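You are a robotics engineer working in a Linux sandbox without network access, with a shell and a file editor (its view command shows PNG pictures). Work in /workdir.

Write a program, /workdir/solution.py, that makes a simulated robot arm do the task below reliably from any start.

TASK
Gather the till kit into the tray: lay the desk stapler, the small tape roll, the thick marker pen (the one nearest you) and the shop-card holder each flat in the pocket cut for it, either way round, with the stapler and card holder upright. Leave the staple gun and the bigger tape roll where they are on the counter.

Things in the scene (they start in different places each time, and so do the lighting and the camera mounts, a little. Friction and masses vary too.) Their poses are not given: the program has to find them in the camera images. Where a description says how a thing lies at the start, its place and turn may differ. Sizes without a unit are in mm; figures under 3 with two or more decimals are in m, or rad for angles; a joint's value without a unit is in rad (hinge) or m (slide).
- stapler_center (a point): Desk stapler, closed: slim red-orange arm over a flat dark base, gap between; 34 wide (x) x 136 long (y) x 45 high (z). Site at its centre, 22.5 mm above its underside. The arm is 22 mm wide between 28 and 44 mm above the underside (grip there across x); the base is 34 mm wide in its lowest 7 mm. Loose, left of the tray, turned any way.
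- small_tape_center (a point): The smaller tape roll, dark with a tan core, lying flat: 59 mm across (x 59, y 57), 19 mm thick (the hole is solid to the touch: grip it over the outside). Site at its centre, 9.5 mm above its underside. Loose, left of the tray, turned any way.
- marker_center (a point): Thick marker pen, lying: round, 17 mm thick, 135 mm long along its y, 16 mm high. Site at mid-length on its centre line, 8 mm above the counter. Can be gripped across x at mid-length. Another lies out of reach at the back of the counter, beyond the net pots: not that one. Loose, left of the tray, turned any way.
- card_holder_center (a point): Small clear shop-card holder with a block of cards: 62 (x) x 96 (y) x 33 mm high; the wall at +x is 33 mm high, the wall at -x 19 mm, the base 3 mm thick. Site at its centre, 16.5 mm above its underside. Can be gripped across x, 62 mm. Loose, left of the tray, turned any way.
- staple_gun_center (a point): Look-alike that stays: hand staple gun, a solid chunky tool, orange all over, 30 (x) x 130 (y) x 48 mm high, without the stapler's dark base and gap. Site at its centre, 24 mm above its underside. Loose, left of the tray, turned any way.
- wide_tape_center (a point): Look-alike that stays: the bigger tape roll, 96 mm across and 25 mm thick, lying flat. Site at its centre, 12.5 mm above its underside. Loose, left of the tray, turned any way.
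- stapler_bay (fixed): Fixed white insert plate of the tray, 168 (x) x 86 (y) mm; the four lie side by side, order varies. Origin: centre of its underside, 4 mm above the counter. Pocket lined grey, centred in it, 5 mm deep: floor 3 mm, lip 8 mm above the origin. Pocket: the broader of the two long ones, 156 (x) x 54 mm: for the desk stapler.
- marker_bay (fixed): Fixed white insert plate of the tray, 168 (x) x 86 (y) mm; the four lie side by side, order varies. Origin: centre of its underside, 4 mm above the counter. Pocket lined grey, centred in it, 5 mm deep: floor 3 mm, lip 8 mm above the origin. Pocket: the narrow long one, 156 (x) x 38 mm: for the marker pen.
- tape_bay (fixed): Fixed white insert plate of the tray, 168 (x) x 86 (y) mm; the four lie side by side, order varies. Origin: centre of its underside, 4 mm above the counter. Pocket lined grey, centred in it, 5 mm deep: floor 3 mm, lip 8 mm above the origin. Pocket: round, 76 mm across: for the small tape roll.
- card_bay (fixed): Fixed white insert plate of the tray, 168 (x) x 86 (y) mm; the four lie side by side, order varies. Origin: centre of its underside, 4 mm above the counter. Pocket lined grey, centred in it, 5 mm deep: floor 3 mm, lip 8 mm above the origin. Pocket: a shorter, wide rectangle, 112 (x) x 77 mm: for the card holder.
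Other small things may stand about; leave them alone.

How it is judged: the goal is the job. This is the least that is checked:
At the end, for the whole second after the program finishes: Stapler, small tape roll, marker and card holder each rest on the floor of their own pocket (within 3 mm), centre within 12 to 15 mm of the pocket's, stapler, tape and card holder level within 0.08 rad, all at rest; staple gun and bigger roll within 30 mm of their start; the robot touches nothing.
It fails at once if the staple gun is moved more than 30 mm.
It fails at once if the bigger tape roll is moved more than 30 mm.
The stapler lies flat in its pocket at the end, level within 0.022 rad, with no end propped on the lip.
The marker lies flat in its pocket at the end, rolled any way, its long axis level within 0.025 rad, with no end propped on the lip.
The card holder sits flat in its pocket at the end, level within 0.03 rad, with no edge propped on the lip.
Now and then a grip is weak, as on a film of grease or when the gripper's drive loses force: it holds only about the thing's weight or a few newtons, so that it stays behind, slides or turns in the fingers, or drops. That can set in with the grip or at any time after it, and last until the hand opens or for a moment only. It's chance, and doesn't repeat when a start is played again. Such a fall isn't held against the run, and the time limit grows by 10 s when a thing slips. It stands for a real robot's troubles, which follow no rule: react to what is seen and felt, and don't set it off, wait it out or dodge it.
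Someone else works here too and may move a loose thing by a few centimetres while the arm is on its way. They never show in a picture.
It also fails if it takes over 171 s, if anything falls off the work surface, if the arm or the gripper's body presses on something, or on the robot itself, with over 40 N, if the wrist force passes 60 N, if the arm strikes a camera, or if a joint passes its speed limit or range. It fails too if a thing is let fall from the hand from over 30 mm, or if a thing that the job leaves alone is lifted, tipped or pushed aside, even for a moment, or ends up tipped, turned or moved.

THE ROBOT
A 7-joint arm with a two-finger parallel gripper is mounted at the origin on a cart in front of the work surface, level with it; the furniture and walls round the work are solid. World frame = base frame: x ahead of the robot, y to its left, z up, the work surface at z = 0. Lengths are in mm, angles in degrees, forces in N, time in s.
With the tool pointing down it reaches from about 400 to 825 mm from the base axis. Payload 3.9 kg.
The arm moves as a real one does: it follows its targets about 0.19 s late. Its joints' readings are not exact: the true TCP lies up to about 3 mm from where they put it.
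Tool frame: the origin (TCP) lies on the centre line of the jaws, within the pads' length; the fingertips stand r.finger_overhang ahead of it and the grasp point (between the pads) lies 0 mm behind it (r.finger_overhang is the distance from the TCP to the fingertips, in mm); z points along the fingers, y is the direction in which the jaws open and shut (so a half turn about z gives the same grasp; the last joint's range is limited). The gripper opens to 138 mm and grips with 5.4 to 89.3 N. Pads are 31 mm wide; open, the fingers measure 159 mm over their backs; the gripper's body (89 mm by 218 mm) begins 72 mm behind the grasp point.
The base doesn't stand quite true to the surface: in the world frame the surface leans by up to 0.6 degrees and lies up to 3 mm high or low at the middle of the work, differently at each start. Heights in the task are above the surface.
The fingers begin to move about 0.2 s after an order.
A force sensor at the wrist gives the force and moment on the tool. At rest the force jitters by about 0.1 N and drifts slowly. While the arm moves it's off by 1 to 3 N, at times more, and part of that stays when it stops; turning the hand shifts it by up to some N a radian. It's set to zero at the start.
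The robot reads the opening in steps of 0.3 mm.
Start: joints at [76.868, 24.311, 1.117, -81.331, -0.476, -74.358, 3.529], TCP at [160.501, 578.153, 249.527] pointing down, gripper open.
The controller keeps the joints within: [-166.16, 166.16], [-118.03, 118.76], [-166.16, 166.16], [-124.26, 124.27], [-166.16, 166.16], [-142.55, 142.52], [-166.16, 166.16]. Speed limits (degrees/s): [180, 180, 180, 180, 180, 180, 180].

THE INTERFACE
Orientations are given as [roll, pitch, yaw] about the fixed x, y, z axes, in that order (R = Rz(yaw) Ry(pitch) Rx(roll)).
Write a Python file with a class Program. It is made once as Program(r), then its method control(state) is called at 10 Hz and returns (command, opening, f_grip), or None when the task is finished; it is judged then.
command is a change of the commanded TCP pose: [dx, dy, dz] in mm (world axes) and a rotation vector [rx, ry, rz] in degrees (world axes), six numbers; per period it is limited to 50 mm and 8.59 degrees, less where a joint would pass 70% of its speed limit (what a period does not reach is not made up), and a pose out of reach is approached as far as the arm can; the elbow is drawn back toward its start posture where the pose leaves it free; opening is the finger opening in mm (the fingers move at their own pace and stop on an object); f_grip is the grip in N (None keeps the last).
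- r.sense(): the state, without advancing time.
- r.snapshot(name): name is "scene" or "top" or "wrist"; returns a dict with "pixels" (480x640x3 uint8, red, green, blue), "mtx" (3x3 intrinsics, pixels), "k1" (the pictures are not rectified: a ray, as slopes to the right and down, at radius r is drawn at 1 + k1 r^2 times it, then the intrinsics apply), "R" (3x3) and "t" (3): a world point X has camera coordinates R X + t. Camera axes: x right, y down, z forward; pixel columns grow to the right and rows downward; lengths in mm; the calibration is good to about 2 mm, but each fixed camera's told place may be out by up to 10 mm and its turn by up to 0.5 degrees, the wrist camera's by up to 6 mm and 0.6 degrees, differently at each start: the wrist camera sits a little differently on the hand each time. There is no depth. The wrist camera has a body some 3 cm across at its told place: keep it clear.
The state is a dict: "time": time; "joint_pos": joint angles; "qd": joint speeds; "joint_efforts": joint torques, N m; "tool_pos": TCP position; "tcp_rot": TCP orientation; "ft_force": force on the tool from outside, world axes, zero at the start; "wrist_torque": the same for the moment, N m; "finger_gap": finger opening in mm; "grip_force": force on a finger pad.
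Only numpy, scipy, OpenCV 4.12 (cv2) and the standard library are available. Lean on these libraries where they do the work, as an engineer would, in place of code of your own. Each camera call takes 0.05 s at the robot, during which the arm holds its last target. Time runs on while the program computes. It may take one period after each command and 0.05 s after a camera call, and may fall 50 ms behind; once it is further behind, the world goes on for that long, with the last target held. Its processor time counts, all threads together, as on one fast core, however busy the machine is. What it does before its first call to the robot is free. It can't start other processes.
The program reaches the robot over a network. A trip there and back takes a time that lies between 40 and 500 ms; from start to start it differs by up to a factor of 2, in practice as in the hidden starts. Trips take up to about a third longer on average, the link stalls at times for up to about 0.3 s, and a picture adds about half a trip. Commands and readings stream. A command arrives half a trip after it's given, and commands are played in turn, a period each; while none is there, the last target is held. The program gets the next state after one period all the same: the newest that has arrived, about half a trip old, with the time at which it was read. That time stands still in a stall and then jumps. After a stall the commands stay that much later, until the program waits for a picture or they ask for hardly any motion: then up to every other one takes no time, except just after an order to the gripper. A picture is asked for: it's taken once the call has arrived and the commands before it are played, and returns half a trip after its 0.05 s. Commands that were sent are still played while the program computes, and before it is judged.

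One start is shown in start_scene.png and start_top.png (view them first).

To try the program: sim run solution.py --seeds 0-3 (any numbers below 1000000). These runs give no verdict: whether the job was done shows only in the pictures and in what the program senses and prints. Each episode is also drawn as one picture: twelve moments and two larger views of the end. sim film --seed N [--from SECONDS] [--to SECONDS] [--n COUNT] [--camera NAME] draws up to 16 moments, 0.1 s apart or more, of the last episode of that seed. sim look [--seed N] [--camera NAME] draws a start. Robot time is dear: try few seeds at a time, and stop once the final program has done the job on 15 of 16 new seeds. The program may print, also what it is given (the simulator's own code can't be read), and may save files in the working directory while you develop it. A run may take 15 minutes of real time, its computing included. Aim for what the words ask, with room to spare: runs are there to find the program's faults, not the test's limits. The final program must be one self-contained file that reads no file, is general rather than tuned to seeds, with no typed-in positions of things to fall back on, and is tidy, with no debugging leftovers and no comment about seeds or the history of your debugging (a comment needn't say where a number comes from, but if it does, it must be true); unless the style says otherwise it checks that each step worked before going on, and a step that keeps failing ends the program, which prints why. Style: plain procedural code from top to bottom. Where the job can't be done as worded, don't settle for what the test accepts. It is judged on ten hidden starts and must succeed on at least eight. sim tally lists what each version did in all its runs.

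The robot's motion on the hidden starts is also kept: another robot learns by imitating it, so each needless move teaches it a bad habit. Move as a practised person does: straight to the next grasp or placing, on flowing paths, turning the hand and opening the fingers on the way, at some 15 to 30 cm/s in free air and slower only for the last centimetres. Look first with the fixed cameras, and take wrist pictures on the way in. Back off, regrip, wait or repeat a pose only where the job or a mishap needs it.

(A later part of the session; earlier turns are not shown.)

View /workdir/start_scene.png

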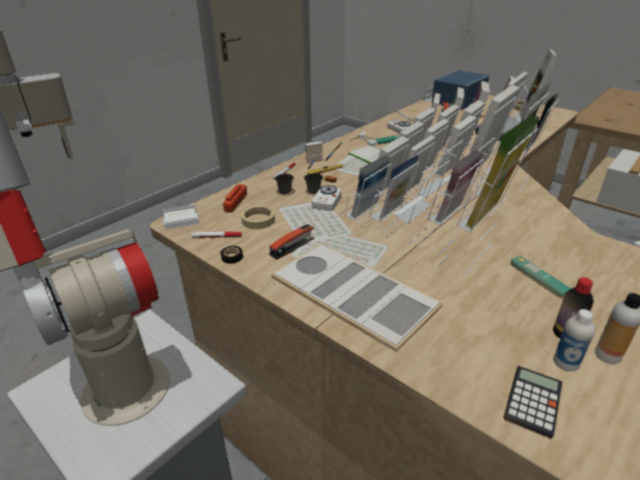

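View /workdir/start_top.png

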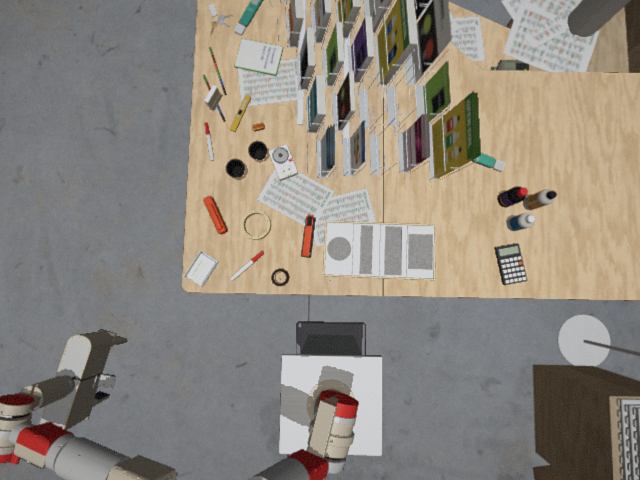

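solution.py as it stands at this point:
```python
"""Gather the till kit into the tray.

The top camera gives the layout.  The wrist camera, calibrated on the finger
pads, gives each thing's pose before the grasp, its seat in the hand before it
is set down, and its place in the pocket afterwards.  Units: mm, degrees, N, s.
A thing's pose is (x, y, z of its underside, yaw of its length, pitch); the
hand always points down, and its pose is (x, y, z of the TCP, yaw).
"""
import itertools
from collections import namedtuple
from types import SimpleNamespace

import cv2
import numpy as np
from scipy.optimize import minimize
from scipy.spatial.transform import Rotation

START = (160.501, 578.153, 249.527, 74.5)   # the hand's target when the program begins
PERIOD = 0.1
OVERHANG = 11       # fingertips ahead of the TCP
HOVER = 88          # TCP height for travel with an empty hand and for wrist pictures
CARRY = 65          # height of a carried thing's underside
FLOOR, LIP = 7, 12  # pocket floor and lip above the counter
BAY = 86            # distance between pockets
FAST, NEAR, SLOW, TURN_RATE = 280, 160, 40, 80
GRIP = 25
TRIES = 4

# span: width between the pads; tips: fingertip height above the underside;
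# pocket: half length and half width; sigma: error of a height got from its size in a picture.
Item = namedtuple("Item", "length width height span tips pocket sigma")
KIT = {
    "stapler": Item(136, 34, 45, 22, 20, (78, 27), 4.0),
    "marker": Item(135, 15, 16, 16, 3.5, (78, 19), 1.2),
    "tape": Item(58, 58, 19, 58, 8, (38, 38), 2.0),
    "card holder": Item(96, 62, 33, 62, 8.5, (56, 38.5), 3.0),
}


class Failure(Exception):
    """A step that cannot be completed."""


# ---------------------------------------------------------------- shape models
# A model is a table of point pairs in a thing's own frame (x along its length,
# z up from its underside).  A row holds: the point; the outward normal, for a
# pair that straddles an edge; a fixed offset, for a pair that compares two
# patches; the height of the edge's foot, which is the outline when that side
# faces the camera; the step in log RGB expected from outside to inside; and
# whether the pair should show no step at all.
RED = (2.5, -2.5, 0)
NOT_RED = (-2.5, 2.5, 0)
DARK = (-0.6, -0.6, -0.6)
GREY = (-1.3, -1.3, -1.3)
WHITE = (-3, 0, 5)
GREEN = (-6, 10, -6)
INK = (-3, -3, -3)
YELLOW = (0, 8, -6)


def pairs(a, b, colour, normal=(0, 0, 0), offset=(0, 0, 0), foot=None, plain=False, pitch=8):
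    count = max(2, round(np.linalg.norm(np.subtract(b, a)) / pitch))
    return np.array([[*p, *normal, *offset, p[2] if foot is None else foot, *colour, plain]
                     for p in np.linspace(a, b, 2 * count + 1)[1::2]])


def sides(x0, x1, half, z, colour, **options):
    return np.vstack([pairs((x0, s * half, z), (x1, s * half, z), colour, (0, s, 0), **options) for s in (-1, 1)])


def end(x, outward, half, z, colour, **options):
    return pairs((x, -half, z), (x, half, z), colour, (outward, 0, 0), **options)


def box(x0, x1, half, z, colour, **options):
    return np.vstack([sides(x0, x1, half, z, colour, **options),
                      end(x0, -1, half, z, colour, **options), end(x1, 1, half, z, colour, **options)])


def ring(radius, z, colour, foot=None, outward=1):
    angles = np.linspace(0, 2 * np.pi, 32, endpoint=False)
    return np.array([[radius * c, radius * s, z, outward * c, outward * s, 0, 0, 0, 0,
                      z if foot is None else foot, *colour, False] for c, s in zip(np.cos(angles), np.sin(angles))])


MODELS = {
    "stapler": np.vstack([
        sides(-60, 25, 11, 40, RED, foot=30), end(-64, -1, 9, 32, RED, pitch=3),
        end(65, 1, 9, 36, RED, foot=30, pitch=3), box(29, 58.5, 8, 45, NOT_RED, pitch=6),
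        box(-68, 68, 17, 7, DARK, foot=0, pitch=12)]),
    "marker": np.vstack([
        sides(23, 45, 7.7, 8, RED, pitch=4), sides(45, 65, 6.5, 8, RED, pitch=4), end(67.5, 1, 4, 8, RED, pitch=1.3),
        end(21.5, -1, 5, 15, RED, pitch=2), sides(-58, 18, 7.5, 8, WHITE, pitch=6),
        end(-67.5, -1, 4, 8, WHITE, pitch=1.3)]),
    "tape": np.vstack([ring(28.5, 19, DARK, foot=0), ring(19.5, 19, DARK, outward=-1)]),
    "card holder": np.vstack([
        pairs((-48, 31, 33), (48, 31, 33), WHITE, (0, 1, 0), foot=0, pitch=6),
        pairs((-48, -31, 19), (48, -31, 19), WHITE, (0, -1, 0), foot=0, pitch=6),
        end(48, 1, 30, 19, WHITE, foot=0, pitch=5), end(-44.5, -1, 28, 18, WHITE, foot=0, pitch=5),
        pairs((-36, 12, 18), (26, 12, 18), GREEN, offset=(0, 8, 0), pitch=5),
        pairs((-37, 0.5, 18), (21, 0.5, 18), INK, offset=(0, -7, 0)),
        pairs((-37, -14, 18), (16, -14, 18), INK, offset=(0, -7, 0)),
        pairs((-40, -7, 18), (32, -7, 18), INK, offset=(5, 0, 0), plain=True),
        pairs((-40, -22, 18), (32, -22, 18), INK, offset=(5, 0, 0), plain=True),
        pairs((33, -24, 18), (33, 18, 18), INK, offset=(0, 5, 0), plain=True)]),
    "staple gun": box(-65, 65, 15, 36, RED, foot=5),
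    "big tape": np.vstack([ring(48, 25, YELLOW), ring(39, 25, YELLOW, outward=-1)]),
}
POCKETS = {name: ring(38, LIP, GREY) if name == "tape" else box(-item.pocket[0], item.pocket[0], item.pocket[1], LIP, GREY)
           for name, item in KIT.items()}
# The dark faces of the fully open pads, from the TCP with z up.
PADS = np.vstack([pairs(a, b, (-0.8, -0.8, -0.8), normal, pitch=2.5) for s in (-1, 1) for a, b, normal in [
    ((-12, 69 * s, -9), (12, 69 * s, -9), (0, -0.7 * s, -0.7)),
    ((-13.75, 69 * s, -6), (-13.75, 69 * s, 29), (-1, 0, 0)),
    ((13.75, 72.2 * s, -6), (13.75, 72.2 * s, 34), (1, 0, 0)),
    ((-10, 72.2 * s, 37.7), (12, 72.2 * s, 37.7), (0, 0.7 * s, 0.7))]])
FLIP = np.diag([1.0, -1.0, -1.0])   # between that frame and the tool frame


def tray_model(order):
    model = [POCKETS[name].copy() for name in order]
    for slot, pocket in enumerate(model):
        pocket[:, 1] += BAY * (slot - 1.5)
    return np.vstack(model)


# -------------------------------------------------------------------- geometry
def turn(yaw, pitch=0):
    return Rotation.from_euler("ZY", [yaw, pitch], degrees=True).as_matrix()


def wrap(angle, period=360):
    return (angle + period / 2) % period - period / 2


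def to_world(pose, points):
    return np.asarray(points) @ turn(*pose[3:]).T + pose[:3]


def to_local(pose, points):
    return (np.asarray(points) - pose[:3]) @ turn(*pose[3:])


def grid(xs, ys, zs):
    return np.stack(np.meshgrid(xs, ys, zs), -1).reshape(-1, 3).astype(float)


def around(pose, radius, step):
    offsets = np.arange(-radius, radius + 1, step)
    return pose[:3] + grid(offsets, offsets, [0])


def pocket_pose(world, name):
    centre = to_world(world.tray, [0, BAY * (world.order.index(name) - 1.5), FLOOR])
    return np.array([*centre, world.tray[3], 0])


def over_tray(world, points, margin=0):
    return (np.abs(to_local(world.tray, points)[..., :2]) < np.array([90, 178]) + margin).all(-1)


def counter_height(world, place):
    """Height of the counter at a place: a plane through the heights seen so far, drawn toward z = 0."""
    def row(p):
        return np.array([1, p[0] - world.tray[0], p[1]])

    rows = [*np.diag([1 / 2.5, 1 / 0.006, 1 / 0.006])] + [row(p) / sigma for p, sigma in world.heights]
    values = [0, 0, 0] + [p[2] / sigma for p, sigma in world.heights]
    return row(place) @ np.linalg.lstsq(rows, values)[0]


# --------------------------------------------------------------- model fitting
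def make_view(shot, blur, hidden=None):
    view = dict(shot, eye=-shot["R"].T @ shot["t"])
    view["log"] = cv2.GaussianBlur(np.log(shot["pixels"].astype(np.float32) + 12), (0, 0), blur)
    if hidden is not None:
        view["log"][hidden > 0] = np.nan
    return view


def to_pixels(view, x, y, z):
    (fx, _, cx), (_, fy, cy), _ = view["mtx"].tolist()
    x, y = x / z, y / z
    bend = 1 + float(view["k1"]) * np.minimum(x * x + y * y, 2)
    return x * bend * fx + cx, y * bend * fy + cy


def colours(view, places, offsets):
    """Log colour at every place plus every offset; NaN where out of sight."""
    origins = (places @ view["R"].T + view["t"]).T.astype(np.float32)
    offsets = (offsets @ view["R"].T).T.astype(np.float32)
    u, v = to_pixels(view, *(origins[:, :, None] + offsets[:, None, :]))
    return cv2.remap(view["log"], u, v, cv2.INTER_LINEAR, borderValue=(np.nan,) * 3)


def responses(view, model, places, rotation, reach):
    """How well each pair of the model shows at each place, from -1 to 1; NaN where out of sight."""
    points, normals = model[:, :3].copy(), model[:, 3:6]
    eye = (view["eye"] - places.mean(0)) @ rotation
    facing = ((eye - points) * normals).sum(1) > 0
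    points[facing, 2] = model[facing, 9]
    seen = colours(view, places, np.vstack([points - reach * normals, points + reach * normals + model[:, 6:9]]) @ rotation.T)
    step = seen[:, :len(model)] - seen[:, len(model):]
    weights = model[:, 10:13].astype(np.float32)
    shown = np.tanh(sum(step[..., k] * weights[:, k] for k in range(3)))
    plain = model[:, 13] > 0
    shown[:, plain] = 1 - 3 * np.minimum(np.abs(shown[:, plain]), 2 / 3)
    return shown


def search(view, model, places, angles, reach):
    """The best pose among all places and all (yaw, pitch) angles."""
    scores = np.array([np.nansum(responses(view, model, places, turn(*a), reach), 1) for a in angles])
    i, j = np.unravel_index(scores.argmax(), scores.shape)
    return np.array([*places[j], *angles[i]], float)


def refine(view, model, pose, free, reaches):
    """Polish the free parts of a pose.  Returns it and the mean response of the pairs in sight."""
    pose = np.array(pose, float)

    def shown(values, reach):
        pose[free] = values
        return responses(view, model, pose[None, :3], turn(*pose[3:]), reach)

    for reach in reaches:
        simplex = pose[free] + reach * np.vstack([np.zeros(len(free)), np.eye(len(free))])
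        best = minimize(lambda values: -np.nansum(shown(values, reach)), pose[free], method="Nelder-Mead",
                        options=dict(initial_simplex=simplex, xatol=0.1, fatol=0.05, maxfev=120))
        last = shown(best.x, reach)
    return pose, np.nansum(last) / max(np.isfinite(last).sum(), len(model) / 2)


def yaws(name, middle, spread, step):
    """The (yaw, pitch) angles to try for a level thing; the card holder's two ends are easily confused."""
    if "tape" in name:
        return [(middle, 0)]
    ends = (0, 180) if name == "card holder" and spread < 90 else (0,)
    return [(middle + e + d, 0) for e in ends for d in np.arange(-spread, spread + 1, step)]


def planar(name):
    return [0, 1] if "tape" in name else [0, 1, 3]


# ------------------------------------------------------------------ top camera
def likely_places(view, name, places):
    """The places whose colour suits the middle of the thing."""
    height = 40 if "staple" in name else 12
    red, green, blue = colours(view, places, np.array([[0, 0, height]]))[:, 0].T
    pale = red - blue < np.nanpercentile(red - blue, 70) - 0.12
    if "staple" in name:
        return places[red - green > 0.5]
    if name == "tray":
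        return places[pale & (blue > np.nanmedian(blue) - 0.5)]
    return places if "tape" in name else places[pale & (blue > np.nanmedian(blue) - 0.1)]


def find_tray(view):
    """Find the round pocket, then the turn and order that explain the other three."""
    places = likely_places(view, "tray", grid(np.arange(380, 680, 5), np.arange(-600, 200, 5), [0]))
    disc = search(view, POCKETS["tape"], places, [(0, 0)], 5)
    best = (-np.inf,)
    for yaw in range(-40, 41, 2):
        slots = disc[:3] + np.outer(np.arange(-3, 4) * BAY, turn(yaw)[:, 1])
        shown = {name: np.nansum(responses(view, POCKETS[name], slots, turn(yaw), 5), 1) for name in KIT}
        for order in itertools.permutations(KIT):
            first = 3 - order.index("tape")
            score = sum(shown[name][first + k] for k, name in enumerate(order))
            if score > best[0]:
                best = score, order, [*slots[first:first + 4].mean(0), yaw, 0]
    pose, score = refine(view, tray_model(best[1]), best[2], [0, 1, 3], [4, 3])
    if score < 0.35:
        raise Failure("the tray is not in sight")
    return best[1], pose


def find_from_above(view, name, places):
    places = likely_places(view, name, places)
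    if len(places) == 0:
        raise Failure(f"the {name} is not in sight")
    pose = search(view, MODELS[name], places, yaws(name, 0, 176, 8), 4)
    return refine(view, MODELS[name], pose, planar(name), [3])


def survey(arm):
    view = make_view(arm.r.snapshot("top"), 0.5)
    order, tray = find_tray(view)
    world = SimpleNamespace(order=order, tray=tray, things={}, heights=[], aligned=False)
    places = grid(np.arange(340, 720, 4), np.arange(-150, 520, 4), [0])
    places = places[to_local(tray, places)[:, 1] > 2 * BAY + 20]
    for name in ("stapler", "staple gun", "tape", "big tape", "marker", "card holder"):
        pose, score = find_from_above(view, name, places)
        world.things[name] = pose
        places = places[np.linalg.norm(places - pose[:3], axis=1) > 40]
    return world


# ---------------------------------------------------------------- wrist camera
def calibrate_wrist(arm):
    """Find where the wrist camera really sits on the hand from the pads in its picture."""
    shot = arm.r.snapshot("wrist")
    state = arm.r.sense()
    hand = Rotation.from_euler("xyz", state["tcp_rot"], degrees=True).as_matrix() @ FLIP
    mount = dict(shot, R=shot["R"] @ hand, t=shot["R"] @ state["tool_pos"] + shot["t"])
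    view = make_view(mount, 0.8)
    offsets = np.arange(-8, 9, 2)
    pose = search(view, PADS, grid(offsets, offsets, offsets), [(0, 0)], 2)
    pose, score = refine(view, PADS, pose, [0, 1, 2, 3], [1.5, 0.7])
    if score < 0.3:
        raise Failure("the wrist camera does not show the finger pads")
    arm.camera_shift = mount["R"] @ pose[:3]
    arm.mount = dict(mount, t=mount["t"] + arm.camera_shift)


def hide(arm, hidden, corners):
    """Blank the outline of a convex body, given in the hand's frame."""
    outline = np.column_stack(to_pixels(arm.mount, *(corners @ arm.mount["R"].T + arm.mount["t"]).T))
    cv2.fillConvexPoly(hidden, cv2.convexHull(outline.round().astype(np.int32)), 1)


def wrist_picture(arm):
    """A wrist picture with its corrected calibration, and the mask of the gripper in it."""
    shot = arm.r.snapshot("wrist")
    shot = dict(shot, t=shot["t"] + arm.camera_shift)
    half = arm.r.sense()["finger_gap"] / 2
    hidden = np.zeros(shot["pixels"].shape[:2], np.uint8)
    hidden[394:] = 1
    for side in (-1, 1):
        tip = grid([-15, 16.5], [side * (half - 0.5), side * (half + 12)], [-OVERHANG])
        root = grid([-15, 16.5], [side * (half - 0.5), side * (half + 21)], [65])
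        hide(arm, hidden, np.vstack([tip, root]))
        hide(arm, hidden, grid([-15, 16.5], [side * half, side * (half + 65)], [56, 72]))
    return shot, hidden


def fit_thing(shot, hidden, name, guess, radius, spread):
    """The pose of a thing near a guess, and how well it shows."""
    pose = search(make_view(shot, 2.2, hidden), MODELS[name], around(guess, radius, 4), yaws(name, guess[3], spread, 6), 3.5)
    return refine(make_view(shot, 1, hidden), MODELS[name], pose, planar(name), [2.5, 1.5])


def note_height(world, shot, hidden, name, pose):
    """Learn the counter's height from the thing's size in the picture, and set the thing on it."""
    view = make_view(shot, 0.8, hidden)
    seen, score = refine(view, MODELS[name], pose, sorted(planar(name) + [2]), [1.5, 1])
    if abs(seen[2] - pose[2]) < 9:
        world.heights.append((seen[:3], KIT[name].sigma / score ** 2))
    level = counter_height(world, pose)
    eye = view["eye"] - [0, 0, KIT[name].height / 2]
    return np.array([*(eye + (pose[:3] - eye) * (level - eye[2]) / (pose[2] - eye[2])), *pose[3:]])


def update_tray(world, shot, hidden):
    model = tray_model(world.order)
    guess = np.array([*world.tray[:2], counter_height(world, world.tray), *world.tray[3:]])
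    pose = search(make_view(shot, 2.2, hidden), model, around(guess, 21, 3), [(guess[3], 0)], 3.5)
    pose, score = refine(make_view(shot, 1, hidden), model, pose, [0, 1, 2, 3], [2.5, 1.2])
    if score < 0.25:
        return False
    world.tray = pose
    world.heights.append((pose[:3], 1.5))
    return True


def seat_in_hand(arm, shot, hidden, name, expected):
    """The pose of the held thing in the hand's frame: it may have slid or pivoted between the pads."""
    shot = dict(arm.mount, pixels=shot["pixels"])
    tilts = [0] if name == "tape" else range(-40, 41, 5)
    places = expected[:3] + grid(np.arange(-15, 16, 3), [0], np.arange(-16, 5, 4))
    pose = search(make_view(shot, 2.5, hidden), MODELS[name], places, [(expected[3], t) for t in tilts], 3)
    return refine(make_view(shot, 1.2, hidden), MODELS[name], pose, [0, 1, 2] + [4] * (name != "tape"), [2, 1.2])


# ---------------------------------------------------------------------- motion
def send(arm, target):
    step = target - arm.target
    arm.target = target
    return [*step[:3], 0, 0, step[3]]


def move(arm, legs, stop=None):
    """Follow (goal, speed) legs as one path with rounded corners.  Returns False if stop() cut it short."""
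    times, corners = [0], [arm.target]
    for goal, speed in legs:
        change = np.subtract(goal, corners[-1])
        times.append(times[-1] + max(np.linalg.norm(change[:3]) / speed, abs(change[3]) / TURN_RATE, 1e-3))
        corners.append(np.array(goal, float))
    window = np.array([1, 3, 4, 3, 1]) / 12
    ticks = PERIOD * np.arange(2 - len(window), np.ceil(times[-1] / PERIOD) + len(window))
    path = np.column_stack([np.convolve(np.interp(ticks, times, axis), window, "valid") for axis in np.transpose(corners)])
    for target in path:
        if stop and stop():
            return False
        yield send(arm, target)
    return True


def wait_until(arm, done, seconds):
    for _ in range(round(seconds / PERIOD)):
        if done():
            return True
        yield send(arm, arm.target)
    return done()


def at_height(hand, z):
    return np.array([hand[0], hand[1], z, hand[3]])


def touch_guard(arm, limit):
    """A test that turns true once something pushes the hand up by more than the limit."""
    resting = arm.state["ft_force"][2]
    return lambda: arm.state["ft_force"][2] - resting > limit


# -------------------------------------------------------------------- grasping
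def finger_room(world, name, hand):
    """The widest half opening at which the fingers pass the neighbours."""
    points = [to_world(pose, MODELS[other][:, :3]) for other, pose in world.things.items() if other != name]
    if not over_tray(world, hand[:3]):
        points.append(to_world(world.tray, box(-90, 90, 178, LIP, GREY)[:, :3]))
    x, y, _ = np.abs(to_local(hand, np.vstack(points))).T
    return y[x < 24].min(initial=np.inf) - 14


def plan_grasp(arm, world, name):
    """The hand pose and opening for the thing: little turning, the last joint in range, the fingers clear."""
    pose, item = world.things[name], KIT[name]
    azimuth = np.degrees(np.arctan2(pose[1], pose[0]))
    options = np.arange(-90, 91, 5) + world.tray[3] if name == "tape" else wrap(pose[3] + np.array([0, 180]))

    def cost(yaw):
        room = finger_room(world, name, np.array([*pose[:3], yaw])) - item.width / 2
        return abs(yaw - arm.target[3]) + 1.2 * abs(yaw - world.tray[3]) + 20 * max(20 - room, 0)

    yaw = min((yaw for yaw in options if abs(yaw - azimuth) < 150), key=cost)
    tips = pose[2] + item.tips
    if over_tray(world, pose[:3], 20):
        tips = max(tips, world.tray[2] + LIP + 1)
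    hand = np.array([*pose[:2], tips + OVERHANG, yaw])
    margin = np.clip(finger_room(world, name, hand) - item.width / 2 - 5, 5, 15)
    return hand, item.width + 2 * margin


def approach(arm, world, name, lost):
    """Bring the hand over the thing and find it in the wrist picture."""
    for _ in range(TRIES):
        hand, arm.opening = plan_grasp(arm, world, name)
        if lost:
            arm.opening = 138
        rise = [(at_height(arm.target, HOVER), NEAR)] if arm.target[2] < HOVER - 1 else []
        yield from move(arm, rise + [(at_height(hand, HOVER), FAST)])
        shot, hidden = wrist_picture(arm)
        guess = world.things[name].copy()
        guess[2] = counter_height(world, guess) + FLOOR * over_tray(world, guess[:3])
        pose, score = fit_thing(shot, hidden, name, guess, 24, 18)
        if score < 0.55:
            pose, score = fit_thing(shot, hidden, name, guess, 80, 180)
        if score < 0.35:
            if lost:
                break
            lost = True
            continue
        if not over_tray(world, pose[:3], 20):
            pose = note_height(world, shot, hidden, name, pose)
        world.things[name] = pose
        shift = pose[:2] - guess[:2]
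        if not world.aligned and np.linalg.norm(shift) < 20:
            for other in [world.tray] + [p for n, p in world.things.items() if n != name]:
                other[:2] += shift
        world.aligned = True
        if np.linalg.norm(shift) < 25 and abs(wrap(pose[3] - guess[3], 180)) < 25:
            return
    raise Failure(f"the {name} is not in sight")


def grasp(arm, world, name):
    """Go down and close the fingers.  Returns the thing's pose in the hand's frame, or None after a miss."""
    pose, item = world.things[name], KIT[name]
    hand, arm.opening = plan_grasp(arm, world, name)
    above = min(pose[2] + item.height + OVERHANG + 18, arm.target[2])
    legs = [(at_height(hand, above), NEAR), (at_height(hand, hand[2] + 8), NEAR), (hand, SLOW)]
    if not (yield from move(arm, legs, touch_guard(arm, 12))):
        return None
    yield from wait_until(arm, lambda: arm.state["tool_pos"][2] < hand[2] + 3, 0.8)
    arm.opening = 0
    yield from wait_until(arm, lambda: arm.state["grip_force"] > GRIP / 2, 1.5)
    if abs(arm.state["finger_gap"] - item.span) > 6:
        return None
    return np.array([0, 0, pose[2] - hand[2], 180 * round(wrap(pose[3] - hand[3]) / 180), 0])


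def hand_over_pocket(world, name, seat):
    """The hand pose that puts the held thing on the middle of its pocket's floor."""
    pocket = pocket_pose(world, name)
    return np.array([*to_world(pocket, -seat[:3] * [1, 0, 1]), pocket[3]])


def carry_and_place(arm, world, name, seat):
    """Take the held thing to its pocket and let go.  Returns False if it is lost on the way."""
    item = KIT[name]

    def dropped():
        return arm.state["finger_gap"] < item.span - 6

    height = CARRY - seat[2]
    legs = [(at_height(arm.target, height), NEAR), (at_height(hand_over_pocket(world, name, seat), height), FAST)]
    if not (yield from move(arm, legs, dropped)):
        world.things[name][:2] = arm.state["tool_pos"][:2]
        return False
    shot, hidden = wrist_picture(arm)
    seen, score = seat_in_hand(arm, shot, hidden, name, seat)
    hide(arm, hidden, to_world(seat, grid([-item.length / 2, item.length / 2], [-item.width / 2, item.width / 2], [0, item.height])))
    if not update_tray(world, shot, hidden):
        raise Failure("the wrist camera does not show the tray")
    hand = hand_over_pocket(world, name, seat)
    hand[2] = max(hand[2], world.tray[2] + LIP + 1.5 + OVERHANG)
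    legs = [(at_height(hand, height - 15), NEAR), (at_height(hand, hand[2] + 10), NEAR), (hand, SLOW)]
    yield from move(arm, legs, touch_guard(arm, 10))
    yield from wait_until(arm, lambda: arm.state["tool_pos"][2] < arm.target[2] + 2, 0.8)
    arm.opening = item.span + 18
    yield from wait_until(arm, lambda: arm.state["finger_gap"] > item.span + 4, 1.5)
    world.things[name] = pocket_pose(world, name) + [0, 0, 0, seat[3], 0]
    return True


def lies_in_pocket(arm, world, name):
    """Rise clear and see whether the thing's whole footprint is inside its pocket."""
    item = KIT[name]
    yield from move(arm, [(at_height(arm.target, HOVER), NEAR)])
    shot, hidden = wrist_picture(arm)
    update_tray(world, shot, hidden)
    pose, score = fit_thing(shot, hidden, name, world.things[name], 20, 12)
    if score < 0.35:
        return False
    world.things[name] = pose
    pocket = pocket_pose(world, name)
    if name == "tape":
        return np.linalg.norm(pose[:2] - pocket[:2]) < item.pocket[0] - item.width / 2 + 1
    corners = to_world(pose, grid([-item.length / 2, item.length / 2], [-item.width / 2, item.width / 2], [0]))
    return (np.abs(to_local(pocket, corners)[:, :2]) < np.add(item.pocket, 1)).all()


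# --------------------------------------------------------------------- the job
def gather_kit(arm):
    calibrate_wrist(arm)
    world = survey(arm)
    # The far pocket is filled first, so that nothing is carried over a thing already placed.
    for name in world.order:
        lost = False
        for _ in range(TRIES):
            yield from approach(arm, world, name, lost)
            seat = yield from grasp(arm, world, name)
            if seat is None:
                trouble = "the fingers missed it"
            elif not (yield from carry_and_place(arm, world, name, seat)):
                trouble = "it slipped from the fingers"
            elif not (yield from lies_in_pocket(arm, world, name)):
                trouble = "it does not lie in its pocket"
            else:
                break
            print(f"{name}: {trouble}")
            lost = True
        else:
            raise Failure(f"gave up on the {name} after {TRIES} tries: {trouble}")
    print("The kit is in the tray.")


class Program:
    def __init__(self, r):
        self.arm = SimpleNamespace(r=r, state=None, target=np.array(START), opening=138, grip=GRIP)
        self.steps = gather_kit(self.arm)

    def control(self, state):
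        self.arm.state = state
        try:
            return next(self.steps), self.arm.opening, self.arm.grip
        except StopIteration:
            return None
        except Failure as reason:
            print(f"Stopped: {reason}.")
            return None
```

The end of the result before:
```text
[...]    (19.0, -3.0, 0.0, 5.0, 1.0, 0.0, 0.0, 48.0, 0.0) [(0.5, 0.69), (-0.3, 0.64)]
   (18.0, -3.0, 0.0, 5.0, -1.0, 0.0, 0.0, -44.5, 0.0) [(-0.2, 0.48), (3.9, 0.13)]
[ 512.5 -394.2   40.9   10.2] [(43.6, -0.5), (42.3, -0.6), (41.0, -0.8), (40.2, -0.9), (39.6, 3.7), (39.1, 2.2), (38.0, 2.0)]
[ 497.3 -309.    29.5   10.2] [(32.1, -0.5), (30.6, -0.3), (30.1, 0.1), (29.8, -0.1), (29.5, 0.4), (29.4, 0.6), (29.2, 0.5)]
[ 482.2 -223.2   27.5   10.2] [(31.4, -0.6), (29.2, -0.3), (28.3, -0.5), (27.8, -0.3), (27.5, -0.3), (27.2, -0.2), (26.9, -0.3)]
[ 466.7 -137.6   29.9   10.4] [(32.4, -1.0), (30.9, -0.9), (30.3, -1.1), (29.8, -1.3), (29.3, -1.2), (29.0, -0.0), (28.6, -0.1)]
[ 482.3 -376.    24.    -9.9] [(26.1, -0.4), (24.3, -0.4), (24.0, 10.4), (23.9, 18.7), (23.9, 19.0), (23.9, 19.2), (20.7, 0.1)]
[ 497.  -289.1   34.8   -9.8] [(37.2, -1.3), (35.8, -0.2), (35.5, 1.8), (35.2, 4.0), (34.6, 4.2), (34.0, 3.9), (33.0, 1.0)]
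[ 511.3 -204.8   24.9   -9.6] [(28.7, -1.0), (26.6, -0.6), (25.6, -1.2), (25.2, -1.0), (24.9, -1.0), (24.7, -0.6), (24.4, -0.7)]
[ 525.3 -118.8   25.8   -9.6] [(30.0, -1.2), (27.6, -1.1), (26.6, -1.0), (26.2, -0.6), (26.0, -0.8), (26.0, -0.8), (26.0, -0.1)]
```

```bash
cd /workdir; python3 - <<'E'
import pickle,numpy as np
np.set_printoptions(precision=0,suppress=True,linewidth=200)
for f in('501.65','524.24'):
    S=pickle.load(open('data/run_%s.pkl'%f,'rb'))['st']
    q=np.array([s[0]['joint_pos'] for s in S]);p=np.array([s[0]['tool_pos'] for s in S]);r=np.hypot(*p[:,:2].T)
    print(q.min(0),q.max(0))
    for i in np.argsort(r)[[0,30,60,100,200,400]]: print(r[i].round(),p[i],q[i])
    for i in (q[:,3].argmin(),q[:,5].argmin(),q[:,1].argmin()): print('ext',r[i].round(),p[i],q[i])
E
```

```text
[ -32.   17.  -20. -119.   -5.  -74.  -80.] [ 77.  42.  10. -82.  12. -35.  36.]
439.0 [439.  18.  87.] [  19.   21.  -16. -115.    8.  -45.  -37.]
462.0 [407. 219.  72.] [  36.   22.   -5. -115.    3.  -43.  -39.]
464.0 [406. 225.  88.] [  26.   19.    9. -116.   -4.  -45.  -34.]
465.0 [406. 228.  47.] [  28.   23.    7. -117.   -4.  -40.  -33.]
531.0 [ 482. -224.   80.] [ -14.   29.  -10. -103.    6.  -49.  -37.]
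588.0 [587.  19.  10.] [  7.  38.  -3. -98.   2. -44. -78.]
ext 441.0 [431.  97.  90.] [  12.   17.    6. -119.   -2.  -44.  -34.]
ext 597.0 [153. 577. 241.] [ 77.  25.   2. -82.  -0. -74.   4.]
ext 482.0 [351. 330. 177.] [  53.   17.   -8. -105.    2.  -59.  -33.]
[ -29.   17.  -22. -119.   -4.  -74.  -98.] [ 77.  44.   7. -81.  16. -34. 137.]
435.0 [435.  21.  86.] [   6.   18.    1. -119.   -1.  -44.  -22.]
452.0 [451.  15.  10.] [   9.   28.   -3. -119.    3.  -34.  -26.]
453.0 [453.  15.  19.] [   7.   26.   -1. -119.    1.  -35.  -24.]
495.0 [ 462. -176.   91.] [ -14.   23.   -4. -109.    2.  -47.  -29.]
550.0 [544.  80.  87.] [  13.   28.   -2. -101.    1.  -50.   20.]
588.0 [446. 384.  13.] [ 47.  38.  -4. -98.   4. -45. 135.]
ext 453.0 [452.  15.  18.] [   7.   26.   -1. -119.    1.  -35.  -24.]
ext 601.0 [156. 581. 249.] [ 77.  24.   1. -81.  -0. -74.   4.]
ext 436.0 [435.  24.  88.] [   6.   17.    2. -119.   -1.  -44.  -22.]
```

```bash
cd /workdir; python3 - <<'E'
from solution import *
import pickle
np.set_printoptions(precision=0,suppress=True,linewidth=200)
L=pickle.load(open('data/looks.pkl','rb'))
P=[];T=[];G=[]
for s in range(10,50):
    w=survey(SimpleNamespace(r=SimpleNamespace(snapshot=lambda n:L[s,'top'])))
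    P+=[p[:2]+[9,-10] for p in w.things.values()];T+=[pocket_pose(w,n)[:2]+[9,-10] for n in KIT]
    for n in KIT:
        p=w.things[n]
        if n!='tape':G.append(finger_room(w,n,p[:4])-KIT[n].width/2)
P=np.array(P);T=np.array(T)
print(np.sort(np.hypot(*P.T))[[0,1,2,3,5,10,20,-2,-1]],P.min(0),P.max(0),np.sort(P[P[:,1]<170,0])[-6:]);print(np.sort(np.hypot(*T.T))[[0,1,2,3,5,-1]],T.min(0),T.max(0));print(np.sort(G)[:20])
E
```

```text
[416. 417. 419. 421. 425. 436. 444. 732. 781.] [373.  -4.] [673. 442.] [593. 594. 596. 599. 606. 617.]
[480. 483. 485. 486. 496. 699.] [ 457. -422.] [579.   3.]
[16. 18. 19. 19. 19. 19. 20. 20. 20. 21. 22. 22. 25. 25. 26. 26. 27. 27. 28. 28.]
```

```bash
cd /workdir; python3 - <<'E'
s=open('solution.py').read()
def rep(a,b):
    global s
    assert s.count(a)==1,a
    s=s.replace(a,b)
def between(a,b,new):
    global s
    i=s.index(a);j=s.index(b,i);s=s[:i]+new+s[j:]
between('    "stapler": np.vstack([','    "card holder": np.vstack([','''    "stapler": np.vstack([
        sides(-58, 26, 11, 40, RED, foot=30), end(-64.5, -1, 9, 33, RED, pitch=3),
        end(67, 1, 9, 37, RED, foot=30, pitch=3), box(30.5, 60, 7.7, 45, NOT_RED, pitch=6),
        sides(-66, 66, 16.6, 7, DARK, foot=0, pitch=12), end(67, 1, 14, 7, DARK, foot=0)]),
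    "marker": np.vstack([
        sides(23, 45, 7.2, 8, RED, pitch=4), sides(45, 65, 6, 8, RED, pitch=4),
        end(67.5, 1, 3, 13, RED, foot=3, pitch=1), end(21.5, -1, 4, 15, RED, pitch=1.6),
        sides(-58, 18, 7.2, 8, WHITE, pitch=6), end(-67.5, -1, 3, 13.5, WHITE, foot=2.5, pitch=1)]),
    "tape": np.vstack([ring(27.9, 19, DARK, foot=0), ring(19.2, 19, DARK, outward=-1)]),
''')
rep('GRIP = 25\nTRIES = 4','GRIP = 15\nMIN_REACH = 420     # nearer to the base the elbow meets its limit\nTRIES = 4\nCLEARLY, BARELY = 0.6, 0.45   # model scores of a thing in a wrist picture')
rep('"marker": Item(135, 15, 16, 16, 3.5, (78, 19), 1.2)','"marker": Item(135, 14, 16, 16, 3, (78, 19), 1.5)')
rep('(78, 27), 4.0)','(78, 27), 2.5)')
rep('heights=[], aligned=False)','heights=[], top_error=None)')
between('def seat_in_hand','# ---------------------------------------------------------------------- motion','''def seat_in_hand(arm, shot, hidden, name, gripped):
    """The pose of the held thing in the hand's frame: it may have slid or pivoted between the pads."""
    shot = dict(arm.mount, pixels=shot["pixels"])
    coarse, fine = make_view(shot, 2.5, hidden), make_view(shot, 1.2, hidden)
    model = MODELS[name][np.isfinite(responses(coarse, MODELS[name], gripped[None, :3], turn(*gripped[3:]), 3)[0])]
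    level, level_score = refine(fine, model, gripped, [0, 1], [3, 1.5])
    places = gripped[:3] + grid(np.arange(-18, 19, 3), [0], np.arange(-20, 5, 4))
    slid = search(coarse, model, places, [(gripped[3], pitch) for pitch in range(-50, 51, 5)], 3)
    slid, slid_score = refine(fine, model, slid, [0, 1, 2, 4], [2, 1.5])
    return (slid, slid_score) if slid_score > level_score + 0.12 else (level, level_score)


''')
rep('''    ticks = PERIOD * np.arange(2 - len(window), np.ceil(times[-1] / PERIOD) + len(window))
    path = np.column_stack([np.convolve(np.interp(ticks, times, axis), window, "valid") for axis in np.transpose(corners)])
''','''    count = int(np.ceil(times[-1] / PERIOD))
    ticks = np.arange(2 - len(window), count + len(window)) * times[-1] / count
    path = np.column_stack([np.convolve(np.interp(ticks, times, axis), window, "valid") for axis in np.transpose(corners)])
    path[:, :2] *= np.maximum(MIN_REACH / np.linalg.norm(path[:, :2], axis=1, keepdims=True), 1)
''')
between('def plan_grasp','class Program','''def plan_grasp(arm, world, name):
    """The hand pose and opening for the thing: little turning, the last joint in range, the fingers clear."""
    pose, item = world.things[name], KIT[name]
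    azimuth = np.degrees(np.arctan2(pose[1], pose[0]))
    options = np.arange(-90, 91, 5) + world.tray[3] if name == "tape" else wrap(pose[3] + np.array([0, 180]))

    def room(yaw):
        return finger_room(world, name, np.array([*pose[:3], yaw])) - item.span / 2

    def cost(yaw):
        return abs(yaw - arm.target[3]) + 1.2 * abs(yaw - world.tray[3]) + 10 * max(30 - room(yaw), 0)

    yaw = min((yaw for yaw in options if abs(yaw - azimuth) < 150), key=cost)
    hand = np.array([*pose[:2], pose[2] + item.tips + OVERHANG, yaw])
    opening = item.span + np.clip(room(yaw), 12, 30)
    if over_tray(world, to_world(hand, grid([-15, 15], [-opening / 2 - 10, opening / 2 + 10], [0]))).any():
        hand[2] = max(hand[2], world.tray[2] + LIP + 0.5 + OVERHANG)
    return hand, opening


def approach(arm, world, name):
    """Bring the hand over the thing and fix its pose from the wrist picture."""
    for _ in range(TRIES):
        hand, arm.opening = plan_grasp(arm, world, name)
        yield from move(arm, [(at_height(hand, HOVER), FAST)])
        shot, hidden = wrist_picture(arm)
        guess = resting(world, world.things[name])
        pose, score = fit_thing(shot, hidden, name, guess, 24, 18)
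        if score < CLEARLY:
            pose, score = fit_thing(shot, hidden, name, guess, 76, 180)
        if score < BARELY or is_other_thing(world, name, pose):
            yield from search_counter(arm, world, name)
            continue
        if not over_tray(world, pose[:3], 20):
            pose = note_height(world, shot, hidden, name, pose)
        world.things[name] = pose
        shift = pose[:2] - guess[:2]
        if world.top_error is None and np.linalg.norm(shift) < 20:
            world.top_error = shift
            for other in [world.tray] + [p for n, p in world.things.items() if n != name]:
                other[:2] += shift
        update_neighbours(world, shot, hidden, name)
        if np.linalg.norm(shift) < 30 and (name == "tape" or abs(wrap(pose[3] - guess[3], 180)) < 25):
            return
    raise Failure(f"the wrist camera does not show the {name} lying ready to be gripped")


def search_counter(arm, world, name):
    """Look for a lost thing with the top camera, taking the arm out of its view if need be."""
    error = [0, 0, 0] if world.top_error is None else [*world.top_error, 0]
    places = grid(np.arange(340, 720, 4), np.arange(-560, 520, 4), [0])
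    for other, pose in world.things.items():
        if other != name:
            places = places[np.linalg.norm((places + error - pose[:3])[:, :2], axis=1) > 25]
    pose, score = find_from_above(make_view(arm.r.snapshot("top"), 0.5), name, places)
    if score < 0.55:
        yield from move(arm, [(START, FAST)])
        pose, score = find_from_above(make_view(arm.r.snapshot("top"), 0.5), name, places)
    if score < 0.3:
        raise Failure(f"the {name} is nowhere to be seen")
    world.things[name] = pose + [*error, 0, 0]


def grasp(arm, world, name):
    """Go down and close the fingers.  Returns the thing's pose in the hand's frame, or None after a miss."""
    pose, item = world.things[name], KIT[name]
    hand, arm.opening = plan_grasp(arm, world, name)
    above = min(pose[2] + item.height + OVERHANG + 25, HOVER - 6)
    legs = [(at_height(hand, above), 0.7 * NEAR), (at_height(hand, hand[2] + 8), NEAR), (hand, SLOW)]
    blocked = touch_guard(arm, 10)
    if not (yield from move(arm, legs, lambda: blocked() and arm.state["tool_pos"][2] > hand[2] + 5)):
        return None
    arm.opening = 0
    yield from wait_until(arm, lambda: arm.state["finger_gap"] < item.span + 5 and arm.state["grip_force"] > GRIP / 2, 1.5)
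    if abs(arm.state["finger_gap"] - item.span) > 5:
        return None
    x, _, z = to_local(arm.target, pose[:3])
    return np.array([x, 0, z, 180 * round(wrap(pose[3] - hand[3]) / 180), 0])


def let_go(arm, name):
    """Open just enough to free the thing without meeting what lies in the next pocket."""
    span = KIT[name].span
    arm.opening = span + min(43 - span / 2, 24)


def hand_over_pocket(world, name, seat):
    """The hand pose that puts the held thing on the middle of its pocket's floor."""
    pocket, half = pocket_pose(world, name), KIT[name].height / 2
    x, _, z = to_world(seat, [0, 0, half])
    return np.array([*to_world(pocket, [-x, 0, half - z]), pocket[3]])


def carry_and_place(arm, world, name, seat):
    """Take the held thing to its pocket and let go.  Returns False if it is lost on the way."""
    item = KIT[name]

    def dropped():
        if arm.state["finger_gap"] < item.span - 6:
            return True
        world.things[name][:2] = arm.state["tool_pos"][:2]
        return False

    height = CARRY - seat[2]
    legs = [(at_height(arm.target, height), NEAR), (at_height(hand_over_pocket(world, name, seat), height), FAST)]
    if not (yield from move(arm, legs, dropped)):
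        return False
    shot, hidden = wrist_picture(arm)
    if arm.r.sense()["finger_gap"] < item.span - 6:
        return False
    seat, score = seat_in_hand(arm, shot, hidden, name, seat)
    hide(arm, hidden, to_world(seat, footprint(name, [0, item.height])))
    if not update_tray(world, shot, hidden):
        raise Failure("the wrist camera does not show the tray")
    hand = hand_over_pocket(world, name, seat)
    hand[2] = max(hand[2], world.tray[2] + LIP + 1.5 + OVERHANG)
    early = item.length / 2 * abs(np.sin(np.radians(seat[4])))   # a tilted thing touches sooner
    legs = [(at_height(hand, height - 15), NEAR), (at_height(hand, min(hand[2] + 10 + early, height - 15)), NEAR), (hand, SLOW)]
    yield from move(arm, legs, touch_guard(arm, 15))
    yield send(arm, arm.target)
    let_go(arm, name)
    yield from wait_until(arm, lambda: arm.state["finger_gap"] > item.span + 2, 0.5)
    world.things[name] = pocket_pose(world, name) + [0, 0, 0, seat[3], 0]
    return True


def lies_in_pocket(arm, world, name):
    """Rise clear and see whether the thing's whole footprint is inside its pocket."""
    item = KIT[name]
    yield from move(arm, [(at_height(arm.target, HOVER), NEAR)])
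    shot, hidden = wrist_picture(arm)
    update_tray(world, shot, hidden)
    pose, score = fit_thing(shot, hidden, name, resting(world, world.things[name]), 20, 12)
    if score < BARELY:
        return False
    world.things[name] = pose
    pocket = pocket_pose(world, name)
    if name == "tape":
        return np.linalg.norm(pose[:2] - pocket[:2]) < item.pocket[0] - item.width / 2 + 0.5
    corners = to_local(pocket, to_world(pose, footprint(name, [0])))
    return (np.abs(corners[:, :2]) < np.add(item.pocket, 0.5)).all()


# --------------------------------------------------------------------- the job
def put_in_tray(arm, world, name):
    for _ in range(TRIES):
        yield from approach(arm, world, name)
        seat = yield from grasp(arm, world, name)
        if seat is None:
            trouble = "the fingers missed it"
        elif not (yield from carry_and_place(arm, world, name, seat)):
            trouble = "it slipped from the fingers"
        elif not (yield from lies_in_pocket(arm, world, name)):
            trouble = "it does not lie in its pocket"
        else:
            return
        print(f"{name}: {trouble}")
        if arm.opening == 0:
            arm.opening = max(arm.state["finger_gap"], KIT[name].span) + 12
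        if arm.target[2] < HOVER - 15:
            yield from move(arm, [(at_height(arm.target, HOVER), NEAR)])
    raise Failure(f"gave up on the {name} after {TRIES} tries: {trouble}")


def gather_kit(arm):
    calibrate_wrist(arm)
    world = survey(arm)
    # The far pocket is filled first, so that nothing is carried over a thing already placed.
    for name in world.order:
        yield from put_in_tray(arm, world, name)
    print("The kit is in the tray.")


''')
rep('''def counter_height(''','''def footprint(name, heights):
    item = KIT[name]
    return grid([-item.length / 2, item.length / 2], [-item.width / 2, item.width / 2], heights)


def is_other_thing(world, name, pose):
    return any(other != name and np.linalg.norm(known[:2] - pose[:2]) < 15 for other, known in world.things.items())


def counter_height(''')
rep('''# --------------------------------------------------------------- model fitting''','''def resting(world, pose):
    """The pose set down on the counter, or on a pocket's floor if it is over the tray."""
    z = world.tray[2] + FLOOR if over_tray(world, pose[:3]) else counter_height(world, pose)
    return np.array([*pose[:2], z, pose[3], 0])


# --------------------------------------------------------------- model fitting''')
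rep('''def update_tray(''','''def update_neighbours(world, shot, hidden, name):
    """Refresh the poses of the things that the fingers will pass closely."""
    for other, known in world.things.items():
        if other != name and np.linalg.norm(known[:2] - world.things[name][:2]) < 130:
            pose, score = fit_thing(shot, hidden, other, resting(world, known), 32, 12)
            if score > CLEARLY and not is_other_thing(world, other, pose):
                world.things[other] = pose


def update_tray(''')
rep('''    if len(places) == 0:
        raise Failure(f"the {name} is not in sight")
''','''    if len(places) == 0:
        return None, 0
''')
rep('''        world.things[name] = pose
        places = places[np''','''        if score < 0.2:
            raise Failure(f"the top camera does not show the {name}")
        world.things[name] = pose
        places = places[np''')
open('solution.py','w').write(s)
E
cat > fp.py <<'E'
import pickle,glob,sys
from solution import *
import solution as S
np.set_printoptions(precision=1,suppress=True,linewidth=200)
for f in sys.argv[1:]:
    L=pickle.load(open('data/run_%s.pkl'%f,'rb'))
    for n,t,i,a,r,dt in L['calls']:
        if n not in('seat_in_hand','note_height'):continue
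        p=L['pics'][i]
        arm=SimpleNamespace(mount=L['mount'],camera_shift=L['shift'],r=SimpleNamespace(snapshot=lambda n:p,sense=lambda:p['st']))
        shot,hid=wrist_picture(arm)
        if n=='seat_in_hand':
            rf=S.refine;o=[]
            def g(*a): o.append(rf(*a));return o[-1]
            S.refine=g;seat_in_hand(arm,shot,hid,*a);S.refine=rf
            print('  seat',a,*['%s %.2f'%x for x in o])
        else:
            print(a[0],'z',refine(make_view(shot,.8,hid),MODELS[a[0]],fit_thing(shot,hid,a[0],a[1],8,6)[0],sorted(planar(a[0])+[2]),[1.5,1]))
            for m in MODELS:
                q,sc=fit_thing(shot,hid,m,a[1],76,180);print('      ',m,q[:2],'%.2f'%sc,end=';')
            print()
E
python3 fp.py 501.65 524.24
```

```text
stapler z (array([587.3,  17.8,  -0.6,  81.5,   0. ]), np.float64(0.8384769027297562))
       stapler [587.3  17.8] 0.88;       marker [568.8   6.6] 0.37;       tape [596.8  19.2] 0.16;       card holder [659.7  70.5] 0.23;       staple gun [592.   18.4] 0.54;       big tape [545.4 -14.4] 0.18;
  seat ['stapler', array([  0.,   0., -31.,   0.,   0.])] [ -0.9   0.1 -31.    0.    0. ] 0.89 [ -1.3   0.1 -29.    0.    1.7] 0.90
tape z (array([412.1, 376.9,   2. ,   0. ,   0. ]), np.float64(0.8629469275474548))
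       stapler [390.6 412.3] 0.18;       marker [339.5 401. ] 0.30;       tape [411.8 376.8] 0.89;       card holder [453.4 437.3] 0.27;       staple gun [378.2 365.8] 0.16;       big tape [401.5 371.5] 0.15;
  seat ['tape', array([  0.,   0., -19.,   0.,   0.])] [  0.6   0.  -19.    0.    0. ] 0.91 [  1.    0.  -17.4   0.    0.7] 0.92
marker z (array([592.4, 163.9,  -0. ,  46.3,   0. ]), np.float64(0.7706417964054988))
       stapler [582. 176.] 0.18;       marker [592.4 164.1] 0.81;       tape [597.7 165.7] 0.11;       card holder [668.9 195.5] 0.30;       staple gun [589.5 169.3] 0.20;       big tape [588.1 122.6] 0.11;
  seat ['marker', array([  0. ,   0. , -14.5,   0. ,   0. ])] [  1.1   0.4 -14.5   0.    0. ] 0.97 [  8.6   0.2 -25.7   0.  -23.4] 0.97
card holder z (array([404.6, 228.5,   3.6,  70.8,   0. ]), np.float64(0.9156519082876352))
       stapler [387.1 150.7] 0.18;       marker [370.3 219.9] 0.30;       tape [399.1 263.2] 0.14;       card holder [404.4 227.5] 0.91;       staple gun [370.2 272.9] 0.17;       big tape [397.  212.2] 0.13;
  seat ['card holder', array([  0. ,   0. , -19.5,   0. ,   0. ])] [  0.7  -0.1 -19.5   0.    0. ] 0.86 [  0.5  -0.2 -18.6   0.    2.1] 0.86
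card holder z (array([576.6, 102.6,   0.2, 108.6,   0. ]), np.float64(0.736233637883113))
       stapler [501.7  43.7] 0.28;       marker [510.1  46.3] 0.43;       tape [640.9 162.3] 0.12;       card holder [576.7 102.8] 0.71;       staple gun [500.6  32.8] 0.27;       big tape [574.6 117.1] 0.11;
  seat ['card holder', array([  0. ,   0. , -19.5,   0. ,   0. ])] [ -1.1   0.3 -19.5   0.    0. ] 0.74 [  4.5  -0.6 -27.3   0.  -21.3] 0.79
stapler z (array([451.4,  14.8,  -1.6,  29.4,   0. ]), np.float64(0.9383247994087838))
       stapler [451.6  14.8] 0.96;       marker [520.2  -1.8] 0.41;       tape [508.8   8.1] 0.13;       card holder [504.3 -27.4] 0.32;       staple gun [451.9  19.5] 0.53;       big tape [471.7 -13.7] 0.26;
  seat ['stapler', array([  0.,   0., -31.,   0.,   0.])] [ -1.6  -0.3 -31.    0.    0. ] 0.96 [ -1.7  -0.4 -26.6   0.    1.3] 0.97
marker z (array([444.9, 384.4,   1.1,  85.4,   0. ]), np.float64(0.9170973557692308))
       stapler [455.1 420.9] 0.19;       marker [445.  384.9] 0.94;       tape [394.2 328.8] 0.12;       card holder [418.7 354.7] 0.35;       staple gun [426.9 374.3] 0.17;       big tape [395.6 421. ] 0.13;
  seat ['marker', array([   0. ,    0. ,  -14.5, -180. ,    0. ])] [   1.6   -0.3  -14.5 -180.     0. ] 0.41 [  -2.3   -0.1  -22.5 -180.   -20.7] 0.72
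tape z (array([561.5, 364.4,   1.6,   0. ,   0. ]), np.float64(0.9257739782333374))
       stapler [637.1 336.4] 0.27;       marker [642.3 287.7] 0.26;       tape [562.3 364.3] 0.95;       card holder [639.6 324.8] 0.26;       staple gun [638.7 336.8] 0.47;       big tape [562.4 350.2] 0.16;
  seat ['tape', array([  0.,   0., -19.,   0.,   0.])] [ -0.3  -0.  -19.    0.    0. ] 0.94 [ -0.7  -0.  -20.2   0.   -1.5] 0.94
```

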